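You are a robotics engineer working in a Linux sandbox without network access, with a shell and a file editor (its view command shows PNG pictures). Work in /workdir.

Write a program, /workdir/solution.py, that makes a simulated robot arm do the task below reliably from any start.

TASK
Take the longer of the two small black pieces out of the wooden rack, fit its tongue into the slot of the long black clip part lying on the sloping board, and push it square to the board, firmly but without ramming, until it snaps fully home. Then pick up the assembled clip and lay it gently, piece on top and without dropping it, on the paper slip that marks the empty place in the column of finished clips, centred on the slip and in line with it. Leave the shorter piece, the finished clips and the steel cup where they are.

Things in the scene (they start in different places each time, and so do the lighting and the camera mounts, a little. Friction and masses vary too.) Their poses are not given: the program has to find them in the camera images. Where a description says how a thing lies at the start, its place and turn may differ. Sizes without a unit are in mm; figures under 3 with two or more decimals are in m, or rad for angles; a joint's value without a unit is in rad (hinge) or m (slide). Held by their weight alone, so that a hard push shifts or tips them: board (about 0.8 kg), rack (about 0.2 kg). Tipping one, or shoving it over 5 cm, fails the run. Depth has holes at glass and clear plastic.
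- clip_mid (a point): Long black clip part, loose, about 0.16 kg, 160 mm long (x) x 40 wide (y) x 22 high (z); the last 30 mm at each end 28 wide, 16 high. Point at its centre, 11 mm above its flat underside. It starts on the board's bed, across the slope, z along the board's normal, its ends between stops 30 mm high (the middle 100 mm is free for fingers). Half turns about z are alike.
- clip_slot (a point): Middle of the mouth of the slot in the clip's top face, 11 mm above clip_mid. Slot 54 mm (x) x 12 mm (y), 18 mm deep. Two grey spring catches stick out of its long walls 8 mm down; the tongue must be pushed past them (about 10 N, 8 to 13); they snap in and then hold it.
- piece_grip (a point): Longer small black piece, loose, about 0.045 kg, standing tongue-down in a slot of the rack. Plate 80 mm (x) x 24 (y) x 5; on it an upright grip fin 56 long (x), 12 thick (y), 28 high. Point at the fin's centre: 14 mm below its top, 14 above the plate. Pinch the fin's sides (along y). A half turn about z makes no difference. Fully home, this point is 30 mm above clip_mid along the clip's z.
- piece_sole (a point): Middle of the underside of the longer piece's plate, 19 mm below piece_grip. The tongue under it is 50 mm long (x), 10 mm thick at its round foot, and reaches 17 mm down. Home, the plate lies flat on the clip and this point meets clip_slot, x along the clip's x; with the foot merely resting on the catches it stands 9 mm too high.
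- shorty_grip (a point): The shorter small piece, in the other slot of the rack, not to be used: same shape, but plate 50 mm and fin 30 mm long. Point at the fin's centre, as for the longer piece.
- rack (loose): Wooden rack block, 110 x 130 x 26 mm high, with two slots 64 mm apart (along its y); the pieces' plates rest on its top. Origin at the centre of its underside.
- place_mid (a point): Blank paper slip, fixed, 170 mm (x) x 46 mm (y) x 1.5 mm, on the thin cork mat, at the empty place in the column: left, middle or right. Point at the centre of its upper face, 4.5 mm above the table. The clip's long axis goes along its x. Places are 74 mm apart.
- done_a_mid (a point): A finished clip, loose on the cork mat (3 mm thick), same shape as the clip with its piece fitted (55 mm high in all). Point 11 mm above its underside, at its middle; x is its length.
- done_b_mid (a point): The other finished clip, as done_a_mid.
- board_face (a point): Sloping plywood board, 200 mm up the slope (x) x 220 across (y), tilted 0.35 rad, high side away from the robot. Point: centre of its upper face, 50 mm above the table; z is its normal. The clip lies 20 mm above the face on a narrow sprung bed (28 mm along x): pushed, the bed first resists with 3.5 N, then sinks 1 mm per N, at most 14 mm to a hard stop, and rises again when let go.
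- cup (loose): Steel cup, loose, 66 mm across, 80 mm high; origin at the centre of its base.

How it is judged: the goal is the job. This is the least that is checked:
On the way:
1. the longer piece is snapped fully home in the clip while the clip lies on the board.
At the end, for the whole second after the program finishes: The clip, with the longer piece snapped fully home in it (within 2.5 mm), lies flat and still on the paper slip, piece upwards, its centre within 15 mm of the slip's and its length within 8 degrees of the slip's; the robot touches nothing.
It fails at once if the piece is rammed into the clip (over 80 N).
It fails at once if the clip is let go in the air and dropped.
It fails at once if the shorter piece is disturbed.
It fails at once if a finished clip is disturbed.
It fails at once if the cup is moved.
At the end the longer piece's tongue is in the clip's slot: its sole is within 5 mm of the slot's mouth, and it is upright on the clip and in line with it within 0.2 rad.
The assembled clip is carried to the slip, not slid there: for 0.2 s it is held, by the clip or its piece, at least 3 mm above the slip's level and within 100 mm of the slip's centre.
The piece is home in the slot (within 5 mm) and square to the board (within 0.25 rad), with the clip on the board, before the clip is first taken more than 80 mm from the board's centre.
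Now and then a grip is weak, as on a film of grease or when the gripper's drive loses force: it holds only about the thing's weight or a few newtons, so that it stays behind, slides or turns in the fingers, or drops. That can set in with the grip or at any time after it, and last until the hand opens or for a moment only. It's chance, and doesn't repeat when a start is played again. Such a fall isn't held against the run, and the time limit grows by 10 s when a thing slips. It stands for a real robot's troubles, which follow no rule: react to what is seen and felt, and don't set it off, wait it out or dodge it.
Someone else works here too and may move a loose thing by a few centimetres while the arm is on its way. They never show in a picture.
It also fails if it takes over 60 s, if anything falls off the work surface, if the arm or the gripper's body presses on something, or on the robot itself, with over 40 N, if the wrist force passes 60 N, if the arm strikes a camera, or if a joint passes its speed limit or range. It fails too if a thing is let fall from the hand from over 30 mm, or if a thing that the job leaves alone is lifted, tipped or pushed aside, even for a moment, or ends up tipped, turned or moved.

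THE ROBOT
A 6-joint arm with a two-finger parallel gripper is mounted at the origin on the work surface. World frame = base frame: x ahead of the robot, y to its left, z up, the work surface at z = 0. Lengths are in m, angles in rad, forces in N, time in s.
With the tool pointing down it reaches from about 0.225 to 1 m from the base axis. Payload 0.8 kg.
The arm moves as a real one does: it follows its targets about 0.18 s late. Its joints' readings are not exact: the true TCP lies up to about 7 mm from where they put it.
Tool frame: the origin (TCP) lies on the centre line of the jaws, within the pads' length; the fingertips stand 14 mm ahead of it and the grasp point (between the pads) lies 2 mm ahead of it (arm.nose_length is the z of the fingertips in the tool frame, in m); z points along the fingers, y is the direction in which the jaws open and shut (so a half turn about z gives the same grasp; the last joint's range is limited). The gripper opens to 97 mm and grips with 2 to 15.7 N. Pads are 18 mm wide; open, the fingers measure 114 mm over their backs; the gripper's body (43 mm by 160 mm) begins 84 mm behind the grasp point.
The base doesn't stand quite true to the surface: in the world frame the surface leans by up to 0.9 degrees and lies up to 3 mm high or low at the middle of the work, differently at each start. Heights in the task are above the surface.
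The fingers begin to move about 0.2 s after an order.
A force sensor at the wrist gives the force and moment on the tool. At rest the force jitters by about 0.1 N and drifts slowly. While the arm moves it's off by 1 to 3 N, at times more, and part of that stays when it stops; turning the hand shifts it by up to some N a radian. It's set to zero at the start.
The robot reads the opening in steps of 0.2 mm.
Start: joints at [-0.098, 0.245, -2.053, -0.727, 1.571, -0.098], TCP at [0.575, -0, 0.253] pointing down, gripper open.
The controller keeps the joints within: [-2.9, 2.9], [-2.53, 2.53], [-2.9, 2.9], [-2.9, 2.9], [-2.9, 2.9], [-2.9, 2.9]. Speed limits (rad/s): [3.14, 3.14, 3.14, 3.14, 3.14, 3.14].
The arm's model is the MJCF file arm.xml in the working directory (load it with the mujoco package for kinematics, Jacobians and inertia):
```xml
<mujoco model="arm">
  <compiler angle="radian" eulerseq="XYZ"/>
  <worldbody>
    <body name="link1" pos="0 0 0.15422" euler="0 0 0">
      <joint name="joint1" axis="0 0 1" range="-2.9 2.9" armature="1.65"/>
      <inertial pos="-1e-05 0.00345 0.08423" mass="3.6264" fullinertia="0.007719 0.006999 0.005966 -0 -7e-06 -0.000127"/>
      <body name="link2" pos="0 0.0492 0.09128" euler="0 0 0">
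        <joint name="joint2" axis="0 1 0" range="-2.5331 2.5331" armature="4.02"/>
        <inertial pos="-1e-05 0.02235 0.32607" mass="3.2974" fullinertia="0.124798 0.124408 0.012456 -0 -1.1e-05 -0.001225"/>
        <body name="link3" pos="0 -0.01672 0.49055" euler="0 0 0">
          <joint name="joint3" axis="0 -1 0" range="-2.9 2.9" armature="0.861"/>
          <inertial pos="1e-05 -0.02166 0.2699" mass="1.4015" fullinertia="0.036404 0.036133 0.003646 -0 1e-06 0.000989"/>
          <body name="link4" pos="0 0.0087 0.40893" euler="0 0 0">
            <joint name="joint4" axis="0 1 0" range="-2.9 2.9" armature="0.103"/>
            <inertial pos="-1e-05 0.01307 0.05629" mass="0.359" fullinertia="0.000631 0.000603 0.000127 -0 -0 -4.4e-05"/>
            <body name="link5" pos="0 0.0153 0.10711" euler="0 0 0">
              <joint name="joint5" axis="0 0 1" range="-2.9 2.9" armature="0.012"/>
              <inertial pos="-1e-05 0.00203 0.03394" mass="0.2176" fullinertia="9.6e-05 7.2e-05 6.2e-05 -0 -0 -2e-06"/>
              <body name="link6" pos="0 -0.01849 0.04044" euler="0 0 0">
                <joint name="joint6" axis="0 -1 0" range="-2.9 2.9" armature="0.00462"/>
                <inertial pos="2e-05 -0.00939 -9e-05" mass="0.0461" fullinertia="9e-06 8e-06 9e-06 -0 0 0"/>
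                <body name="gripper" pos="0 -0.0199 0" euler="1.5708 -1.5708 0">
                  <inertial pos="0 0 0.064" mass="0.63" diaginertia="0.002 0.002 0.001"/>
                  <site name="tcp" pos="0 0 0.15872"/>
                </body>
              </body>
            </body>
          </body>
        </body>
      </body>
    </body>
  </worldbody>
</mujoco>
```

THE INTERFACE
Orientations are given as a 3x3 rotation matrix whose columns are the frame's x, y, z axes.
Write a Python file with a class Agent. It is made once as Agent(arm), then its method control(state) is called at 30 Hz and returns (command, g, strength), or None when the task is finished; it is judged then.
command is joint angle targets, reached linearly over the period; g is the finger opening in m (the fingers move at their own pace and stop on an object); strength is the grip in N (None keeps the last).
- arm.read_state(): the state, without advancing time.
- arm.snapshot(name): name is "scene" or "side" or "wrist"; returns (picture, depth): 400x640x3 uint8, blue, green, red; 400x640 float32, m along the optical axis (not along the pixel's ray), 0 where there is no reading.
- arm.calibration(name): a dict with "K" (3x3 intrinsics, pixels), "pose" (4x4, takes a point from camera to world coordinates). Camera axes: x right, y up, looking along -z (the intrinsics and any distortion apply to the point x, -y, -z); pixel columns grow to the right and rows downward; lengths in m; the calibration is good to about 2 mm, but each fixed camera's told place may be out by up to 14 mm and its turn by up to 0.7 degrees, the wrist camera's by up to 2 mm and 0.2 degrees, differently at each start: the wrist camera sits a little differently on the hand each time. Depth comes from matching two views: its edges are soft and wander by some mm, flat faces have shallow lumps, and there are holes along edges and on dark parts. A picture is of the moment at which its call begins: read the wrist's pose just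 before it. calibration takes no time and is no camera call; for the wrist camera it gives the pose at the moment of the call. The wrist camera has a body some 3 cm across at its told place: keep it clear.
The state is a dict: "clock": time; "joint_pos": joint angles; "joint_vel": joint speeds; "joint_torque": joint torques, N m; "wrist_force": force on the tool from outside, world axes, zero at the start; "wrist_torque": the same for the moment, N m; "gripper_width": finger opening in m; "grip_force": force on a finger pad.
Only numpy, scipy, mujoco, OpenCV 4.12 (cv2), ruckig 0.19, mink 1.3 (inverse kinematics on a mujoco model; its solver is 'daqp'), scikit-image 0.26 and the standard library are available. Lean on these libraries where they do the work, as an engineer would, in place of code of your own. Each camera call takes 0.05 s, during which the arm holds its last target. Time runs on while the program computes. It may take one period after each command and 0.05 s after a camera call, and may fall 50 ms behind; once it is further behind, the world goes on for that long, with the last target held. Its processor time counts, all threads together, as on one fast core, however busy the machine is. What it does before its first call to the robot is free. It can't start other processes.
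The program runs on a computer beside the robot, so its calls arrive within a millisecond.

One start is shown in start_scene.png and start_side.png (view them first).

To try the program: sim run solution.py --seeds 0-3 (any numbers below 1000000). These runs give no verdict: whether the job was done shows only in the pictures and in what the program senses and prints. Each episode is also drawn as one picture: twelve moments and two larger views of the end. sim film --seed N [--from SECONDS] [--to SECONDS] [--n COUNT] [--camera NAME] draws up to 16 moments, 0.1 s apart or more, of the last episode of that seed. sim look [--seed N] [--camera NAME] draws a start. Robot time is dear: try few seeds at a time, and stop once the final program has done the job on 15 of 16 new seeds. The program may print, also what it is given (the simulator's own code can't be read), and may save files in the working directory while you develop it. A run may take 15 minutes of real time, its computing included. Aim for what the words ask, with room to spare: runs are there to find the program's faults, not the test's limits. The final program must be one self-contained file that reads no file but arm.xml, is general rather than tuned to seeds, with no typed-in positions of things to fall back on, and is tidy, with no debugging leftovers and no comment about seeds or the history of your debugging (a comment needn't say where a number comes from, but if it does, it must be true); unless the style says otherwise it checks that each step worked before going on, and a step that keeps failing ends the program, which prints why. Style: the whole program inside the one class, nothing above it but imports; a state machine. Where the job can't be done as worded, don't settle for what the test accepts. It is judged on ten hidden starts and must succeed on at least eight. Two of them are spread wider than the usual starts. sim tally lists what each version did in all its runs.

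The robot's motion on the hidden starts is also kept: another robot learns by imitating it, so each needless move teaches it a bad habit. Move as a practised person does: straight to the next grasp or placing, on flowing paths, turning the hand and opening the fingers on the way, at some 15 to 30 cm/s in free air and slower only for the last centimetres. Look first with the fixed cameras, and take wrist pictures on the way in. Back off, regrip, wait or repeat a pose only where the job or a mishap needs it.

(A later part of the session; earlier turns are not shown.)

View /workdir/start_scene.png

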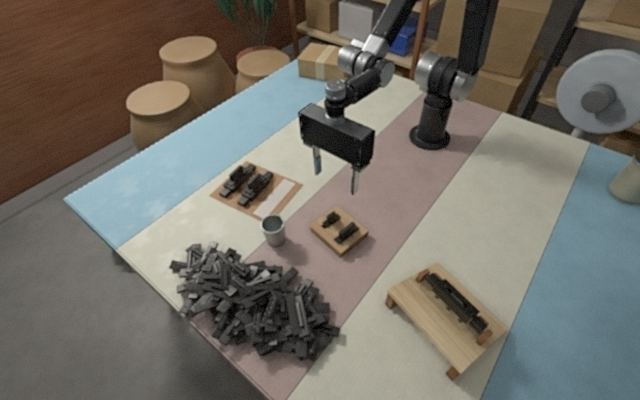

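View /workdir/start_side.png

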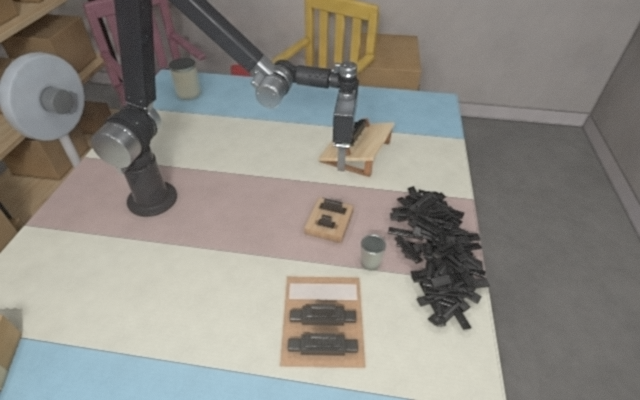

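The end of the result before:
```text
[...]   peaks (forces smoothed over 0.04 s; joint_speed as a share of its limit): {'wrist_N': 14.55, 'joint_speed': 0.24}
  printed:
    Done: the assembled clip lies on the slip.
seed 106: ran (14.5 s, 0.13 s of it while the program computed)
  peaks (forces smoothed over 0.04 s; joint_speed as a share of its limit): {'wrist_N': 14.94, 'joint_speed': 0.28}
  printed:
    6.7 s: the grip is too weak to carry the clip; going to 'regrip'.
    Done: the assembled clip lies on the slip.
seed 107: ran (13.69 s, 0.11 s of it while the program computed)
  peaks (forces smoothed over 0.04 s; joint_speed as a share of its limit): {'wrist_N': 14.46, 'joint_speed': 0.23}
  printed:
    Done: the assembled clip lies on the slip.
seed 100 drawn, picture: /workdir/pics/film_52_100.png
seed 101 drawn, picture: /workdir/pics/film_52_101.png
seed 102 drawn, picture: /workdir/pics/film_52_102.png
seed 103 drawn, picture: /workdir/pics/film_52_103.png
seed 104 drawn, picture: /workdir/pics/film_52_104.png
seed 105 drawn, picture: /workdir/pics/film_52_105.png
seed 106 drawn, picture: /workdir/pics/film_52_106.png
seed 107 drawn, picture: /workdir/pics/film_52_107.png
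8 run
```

```bash
cd /workdir && python3 -c "
import cv2,numpy as np
for grp,name in ((range(100,104),'a'),(range(104,108),'b')):
    ims=[cv2.imread(f'pics/film_52_{s}.png') for s in grp]
    print(ims[0].shape)
    h=ims[0].shape[0]
    cv2.imwrite(f'm_{name}.png',np.vstack([i[h-390:] for i in ims]))
"; sim tally | tail -8
```

View /workdir/m_a.png

View /workdir/m_b.png

```text
(1125, 1200, 3)
(1125, 1200, 3)
version 13, fault_carry_1.9.py: 1 runs, on seeds 11; peak wrist force 15 N, highest fall 41 mm, largest shift of a thing to be left alone 0 mm
version 14, fault_carry_2.5.py: 1 runs, on seeds 12; peak wrist force 15 N, highest fall 16 mm, largest shift of a thing to be left alone 0 mm
version 15, fault_deliver_0.9.py: 3 runs, on seeds 10; peak wrist force 38 N, highest fall 48 mm, largest shift of a thing to be left alone 4 mm
version 16, fault_deliver_2.0.py: 1 runs, on seeds 12; peak wrist force 15 N, highest fall 43 mm, largest shift of a thing to be left alone 11 mm
version 17, fault_carry_0.5.py: 1 runs, on seeds 4; peak wrist force 14 N, highest fall 29 mm, largest shift of a thing to be left alone 5 mm
version 18, fault_carry_1.6.py: 2 runs, on seeds 7; peak wrist force 20 N, highest fall 39 mm, largest shift of a thing to be left alone 0 mm
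version 19, shove.py: 4 runs, on seeds 14-16; peak wrist force 31 N, highest fall 2 mm, largest shift of a thing to be left alone 20 mm
version 20, solution.py as it stands: 8 runs, on seeds 100-107; peak wrist force 15 N, highest fall 2 mm, largest shift of a thing to be left alone 0 mm
```

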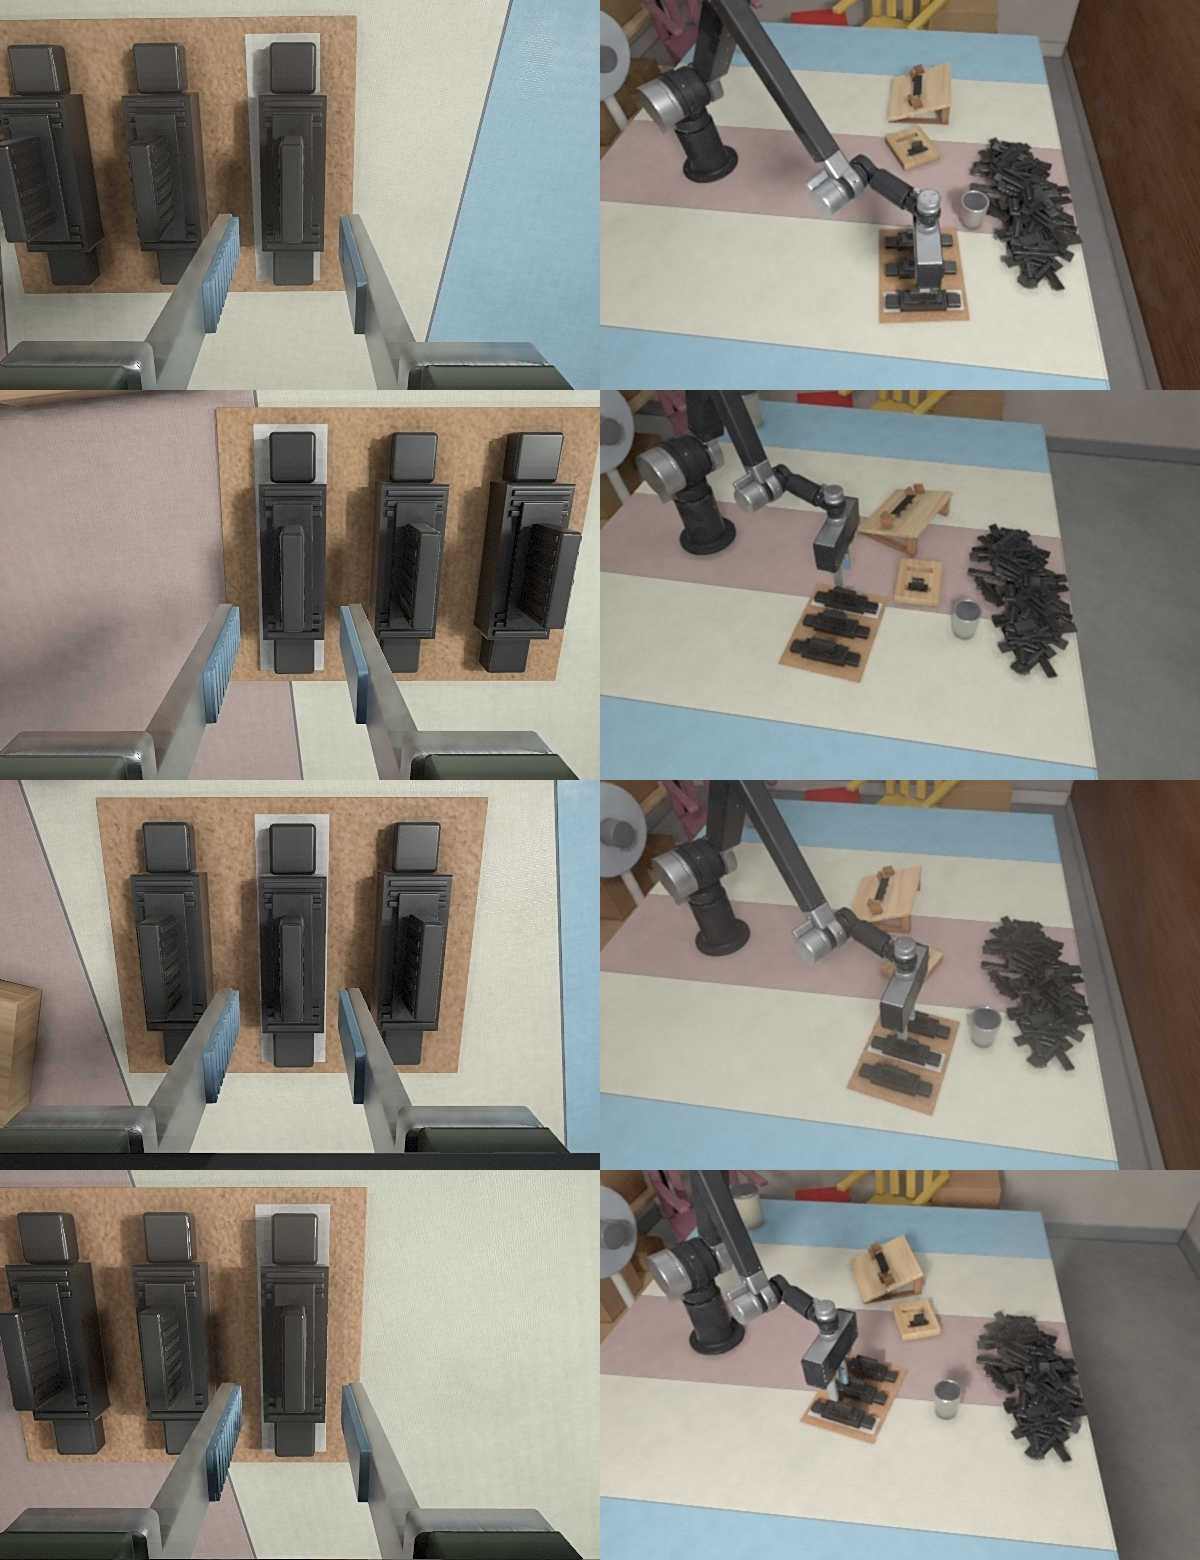

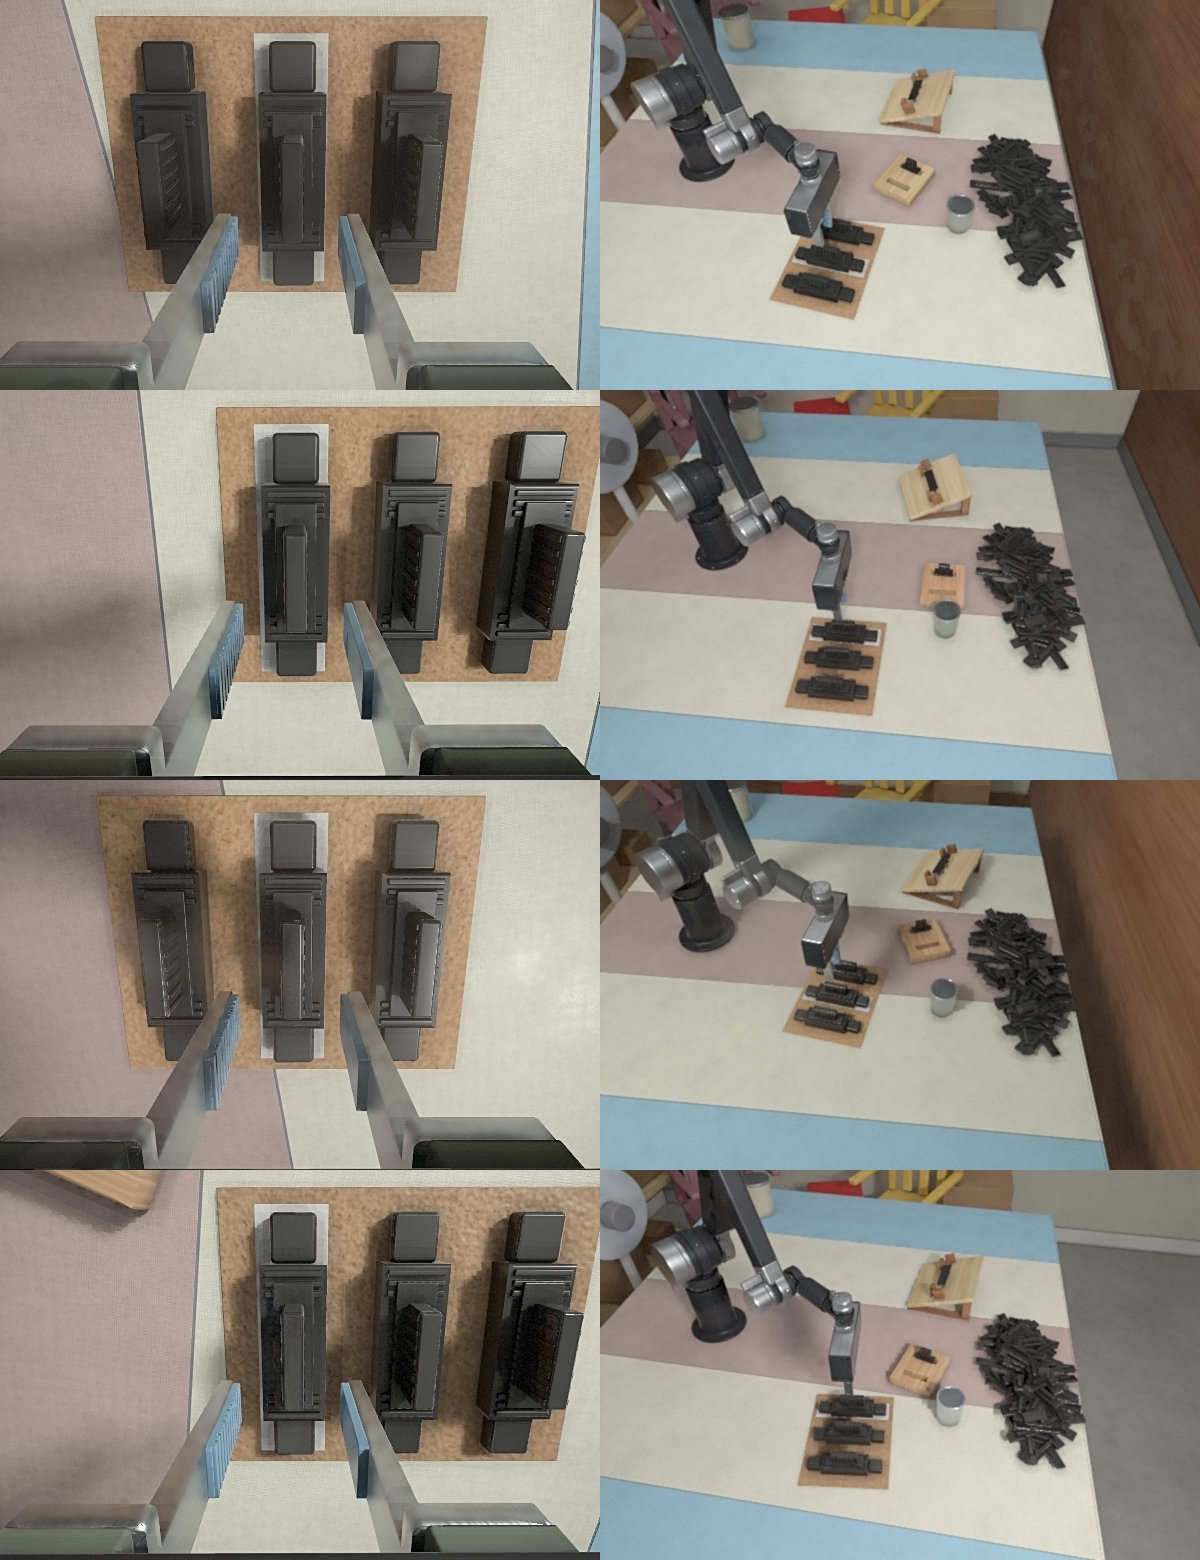

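```bash
cd /workdir && sim run solution.py --seeds 108-115; sim tally
```

```text
seed 108: ran (12.7 s, 0.15 s of it while the program computed)
  peaks (forces smoothed over 0.04 s; joint_speed as a share of its limit): {'wrist_N': 15.27, 'joint_speed': 0.42}
  printed:
    Done: the assembled clip lies on the slip.
seed 109: ran (13.56 s, 0.16 s of it while the program computed)
  peaks (forces smoothed over 0.04 s; joint_speed as a share of its limit): {'wrist_N': 14.02, 'joint_speed': 0.28}
  printed:
    Done: the assembled clip lies on the slip.
seed 110: ran (13.57 s, 0.15 s of it while the program computed)
  peaks (forces smoothed over 0.04 s; joint_speed as a share of its limit): {'wrist_N': 14.17, 'joint_speed': 0.32}
  printed:
    Done: the assembled clip lies on the slip.
seed 111: ran (13.92 s, 0.12 s of it while the program computed)
  peaks (forces smoothed over 0.04 s; joint_speed as a share of its limit): {'wrist_N': 14.77, 'joint_speed': 0.41}
  printed:
    Done: the assembled clip lies on the slip.
seed 112: ran (13.78 s, 0.13 s of it while the program computed)
  peaks (forces smoothed over 0.04 s; joint_speed as a share of its limit): {'wrist_N': 14.49, 'joint_speed': 0.22}
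  printed:
    Done: the assembled clip lies on the slip.
seed 113: ran (14.35 s, 0.13 s of it while the program computed)
  peaks (forces smoothed over 0.04 s; joint_speed as a share of its limit): {'wrist_N': 14.86, 'joint_speed': 0.23}
  printed:
    Done: the assembled clip lies on the slip.
seed 114: ran (13.6 s, 0.12 s of it while the program computed)
  peaks (forces smoothed over 0.04 s; joint_speed as a share of its limit): {'wrist_N': 14.57, 'joint_speed': 0.44}
  printed:
    Done: the assembled clip lies on the slip.
seed 115: ran (14.65 s, 0.13 s of it while the program computed)
  peaks (forces smoothed over 0.04 s; joint_speed as a share of its limit): {'wrist_N': 16.48, 'joint_speed': 0.37}
  printed:
    Done: the assembled clip lies on the slip.
seed 108 drawn, picture: /workdir/pics/film_60_108.png
seed 109 drawn, picture: /workdir/pics/film_60_109.png
seed 110 drawn, picture: /workdir/pics/film_60_110.png
seed 111 drawn, picture: /workdir/pics/film_60_111.png
seed 112 drawn, picture: /workdir/pics/film_60_112.png
seed 113 drawn, picture: /workdir/pics/film_60_113.png
seed 114 drawn, picture: /workdir/pics/film_60_114.png
seed 115 drawn, picture: /workdir/pics/film_60_115.png
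8 run
versions 1-8: 26 runs
version 9, fault_carry_1.0.py: 1 runs, on seeds 12; peak wrist force 15 N, highest fall 83 mm, largest shift of a thing to be left alone 0 mm
version 10, fault_deliver_1.5.py: 1 runs, on seeds 11; peak wrist force 16 N, highest fall 96 mm, largest shift of a thing to be left alone 0 mm
version 11, fault_carry_0.0.py: 1 runs, on seeds 10; peak wrist force 15 N, highest fall 2 mm, largest shift of a thing to be left alone 1 mm
version 12, fault_deliver_0.1.py: 2 runs, on seeds 13; peak wrist force 14 N, highest fall 2 mm, largest shift of a thing to be left alone 0 mm
version 13, fault_carry_1.9.py: 1 runs, on seeds 11; peak wrist force 15 N, highest fall 41 mm, largest shift of a thing to be left alone 0 mm
version 14, fault_carry_2.5.py: 1 runs, on seeds 12; peak wrist force 15 N, highest fall 16 mm, largest shift of a thing to be left alone 0 mm
version 15, fault_deliver_0.9.py: 3 runs, on seeds 10; peak wrist force 38 N, highest fall 48 mm, largest shift of a thing to be left alone 4 mm
version 16, fault_deliver_2.0.py: 1 runs, on seeds 12; peak wrist force 15 N, highest fall 43 mm, largest shift of a thing to be left alone 11 mm
version 17, fault_carry_0.5.py: 1 runs, on seeds 4; peak wrist force 14 N, highest fall 29 mm, largest shift of a thing to be left alone 5 mm
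version 18, fault_carry_1.6.py: 2 runs, on seeds 7; peak wrist force 20 N, highest fall 39 mm, largest shift of a thing to be left alone 0 mm
version 19, shove.py: 4 runs, on seeds 14-16; peak wrist force 31 N, highest fall 2 mm, largest shift of a thing to be left alone 20 mm
version 20, solution.py as it stands: 16 runs, on seeds 100-115; peak wrist force 16 N, highest fall 2 mm, largest shift of a thing to be left alone 0 mm
```

```bash
cd /workdir && python3 -c "
import cv2,numpy as np
for grp,name in ((range(108,112),'a'),(range(112,116),'b')):
    ims=[cv2.imread(f'pics/film_60_{s}.png') for s in grp]
    h=ims[0].shape[0]
    cv2.imwrite(f'm_{name}.png',np.vstack([i[h-390:] for i in ims]))
"; sim tally --help | head -20; head -30 solution.py; grep -n "open(\|seed\|imwrite\|np.save" solution.py
```

View /workdir/m_a.png

View /workdir/m_b.png

```text
usage: sim tally [-h] [program]

positional arguments:
  program

options:
  -h, --help  show this help message and exit
from collections import Counter, deque
from itertools import product
from types import SimpleNamespace

import cv2
import mink
import mujoco
import numpy as np
import ruckig
from scipy.optimize import least_squares
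from scipy.spatial.transform import Rotation


class Agent:
    """Snaps the longer piece into the clip and lays the assembly on the paper slip.

    A state machine: each state is a generator that yields once per control period and returns
    the next state and, if a check failed, the reason.

        survey -> fetch -> grip -> carry -> press -> deliver -> lay -> withdraw
        after a mishap: regrip, relook, search, stand_up

    Poses are 4x4 matrices with z up. The hand's frame is the tool's, turned over about x.
    The hand's path is the sum of two jerk-limited motions: an anchor, which goes from one contact
    pose to the next, and a lift above it. Overlapping them rounds the corners.
    """

    PERIOD = 1 / 30
    SUBSTEP = 1 / 60
    MAX_RETRIES = 5
```

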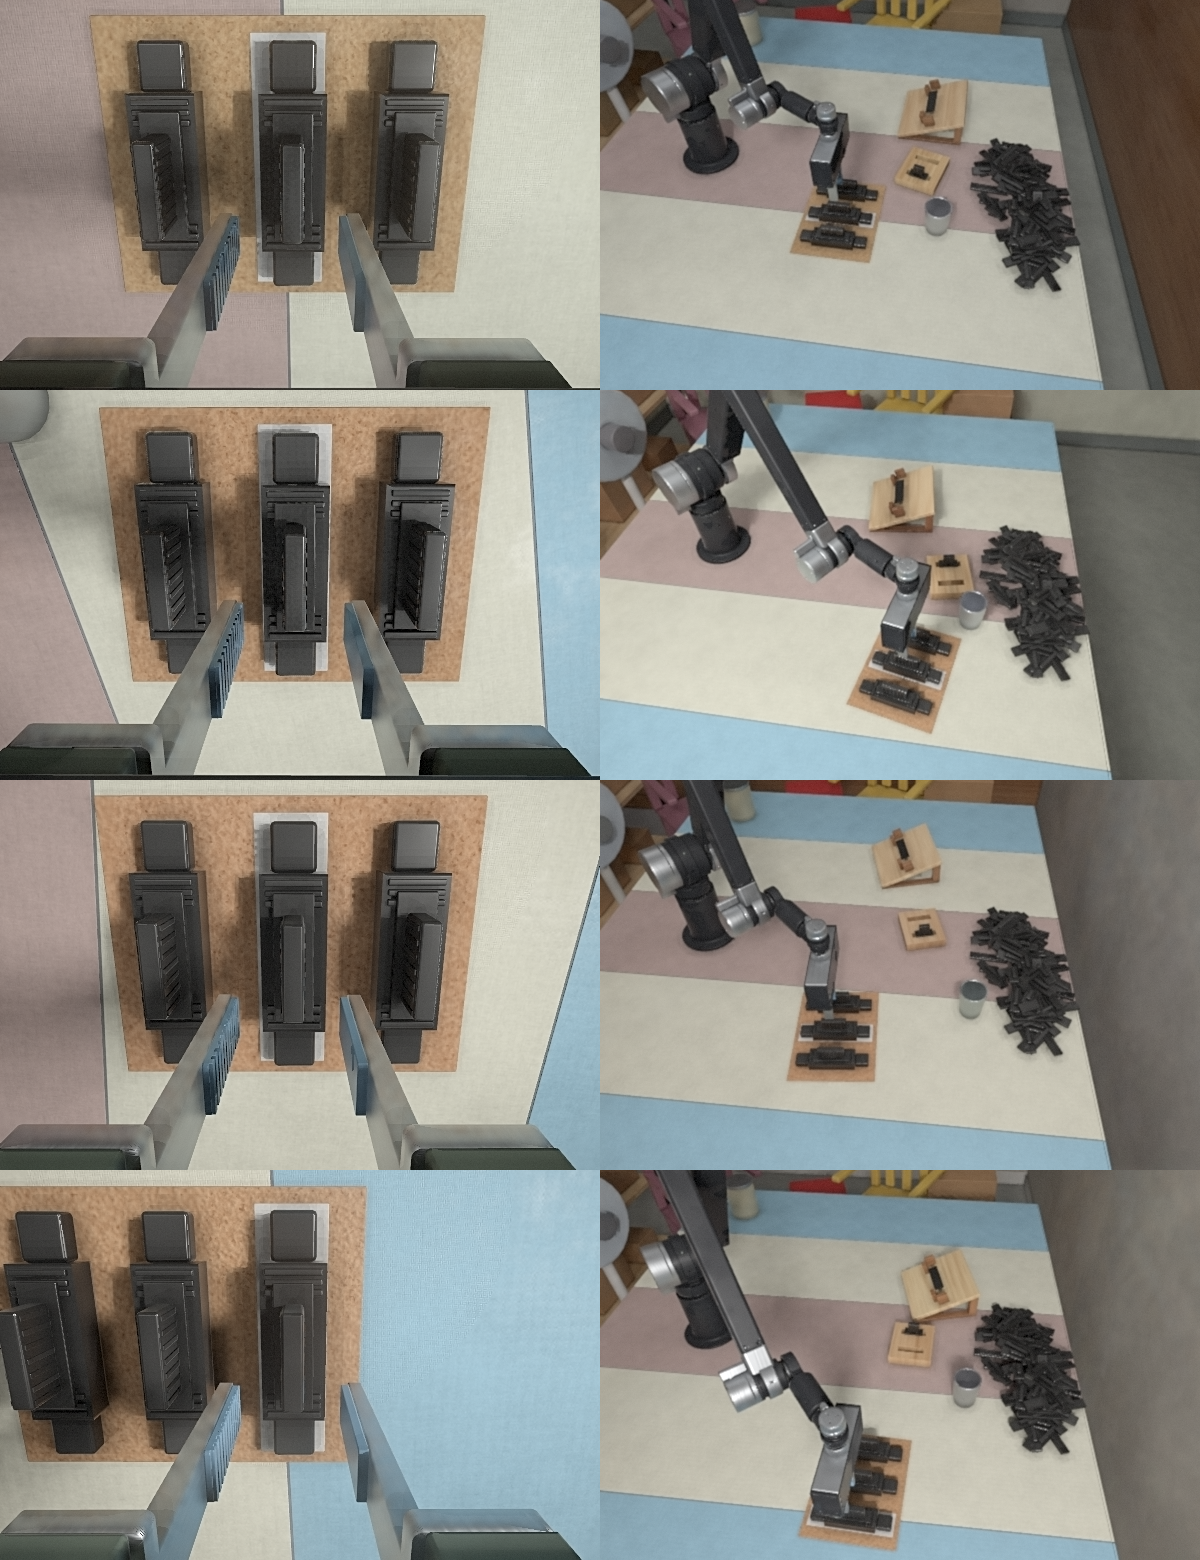

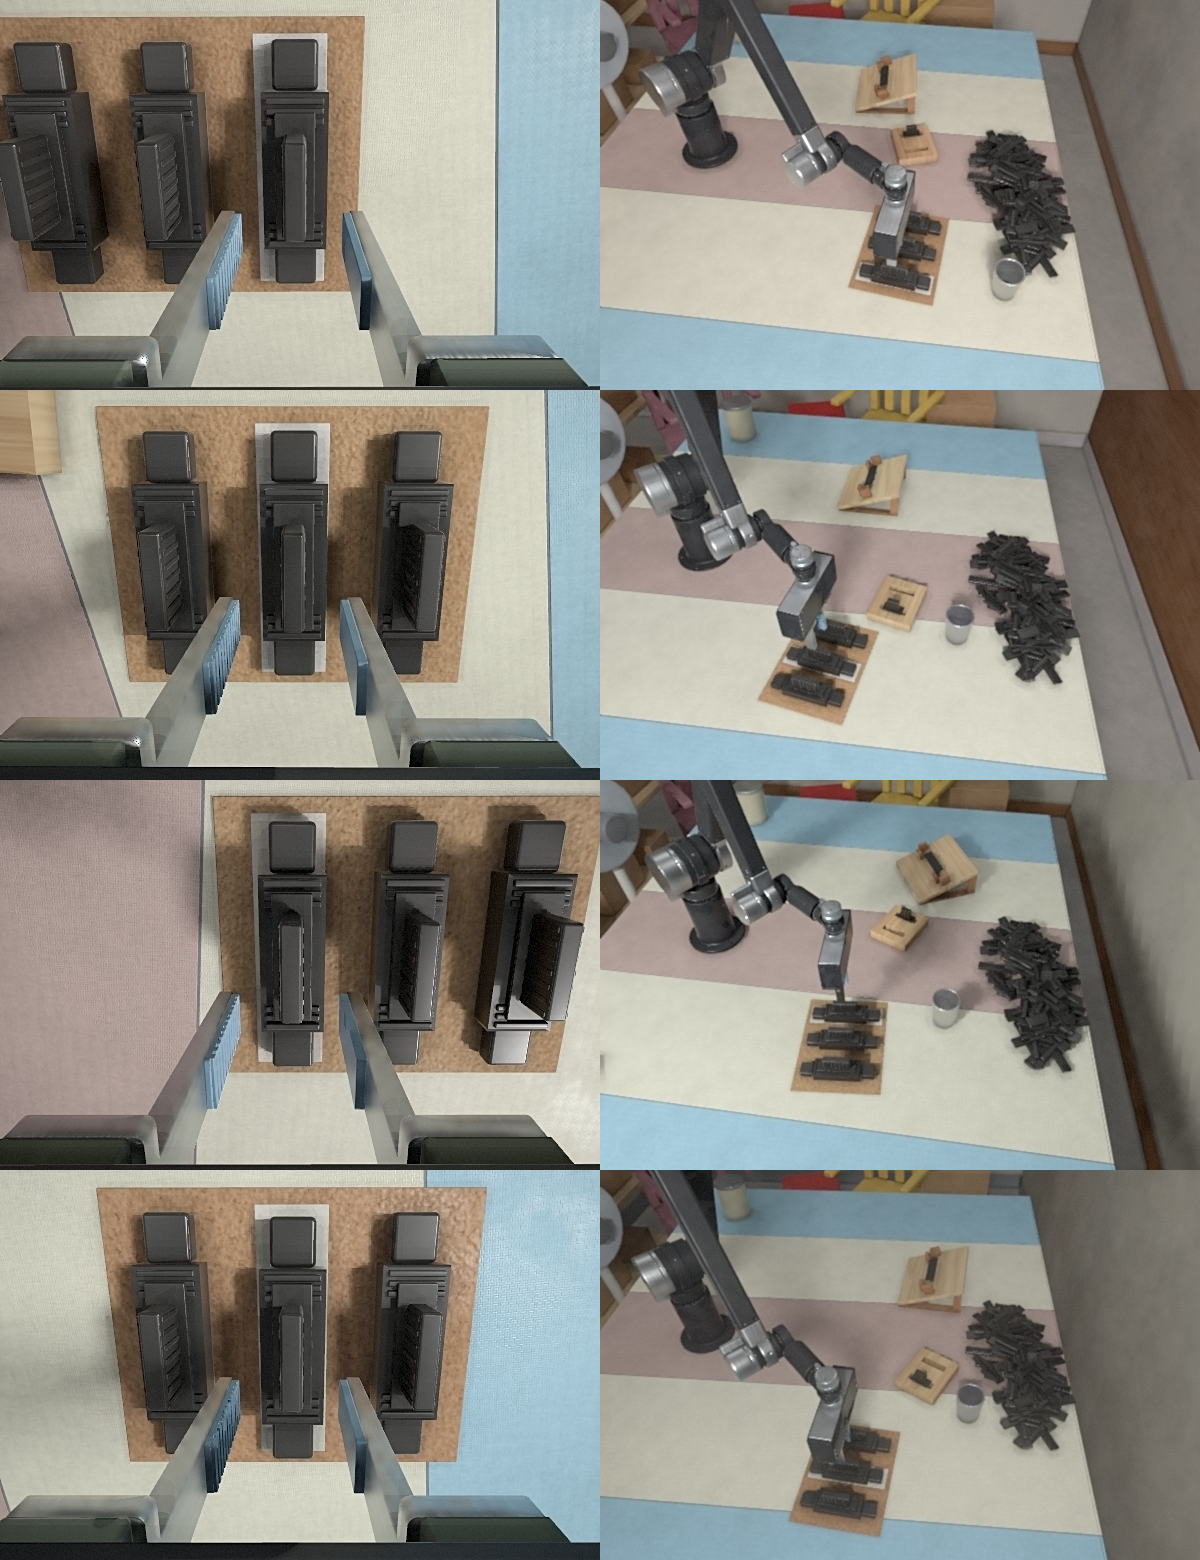

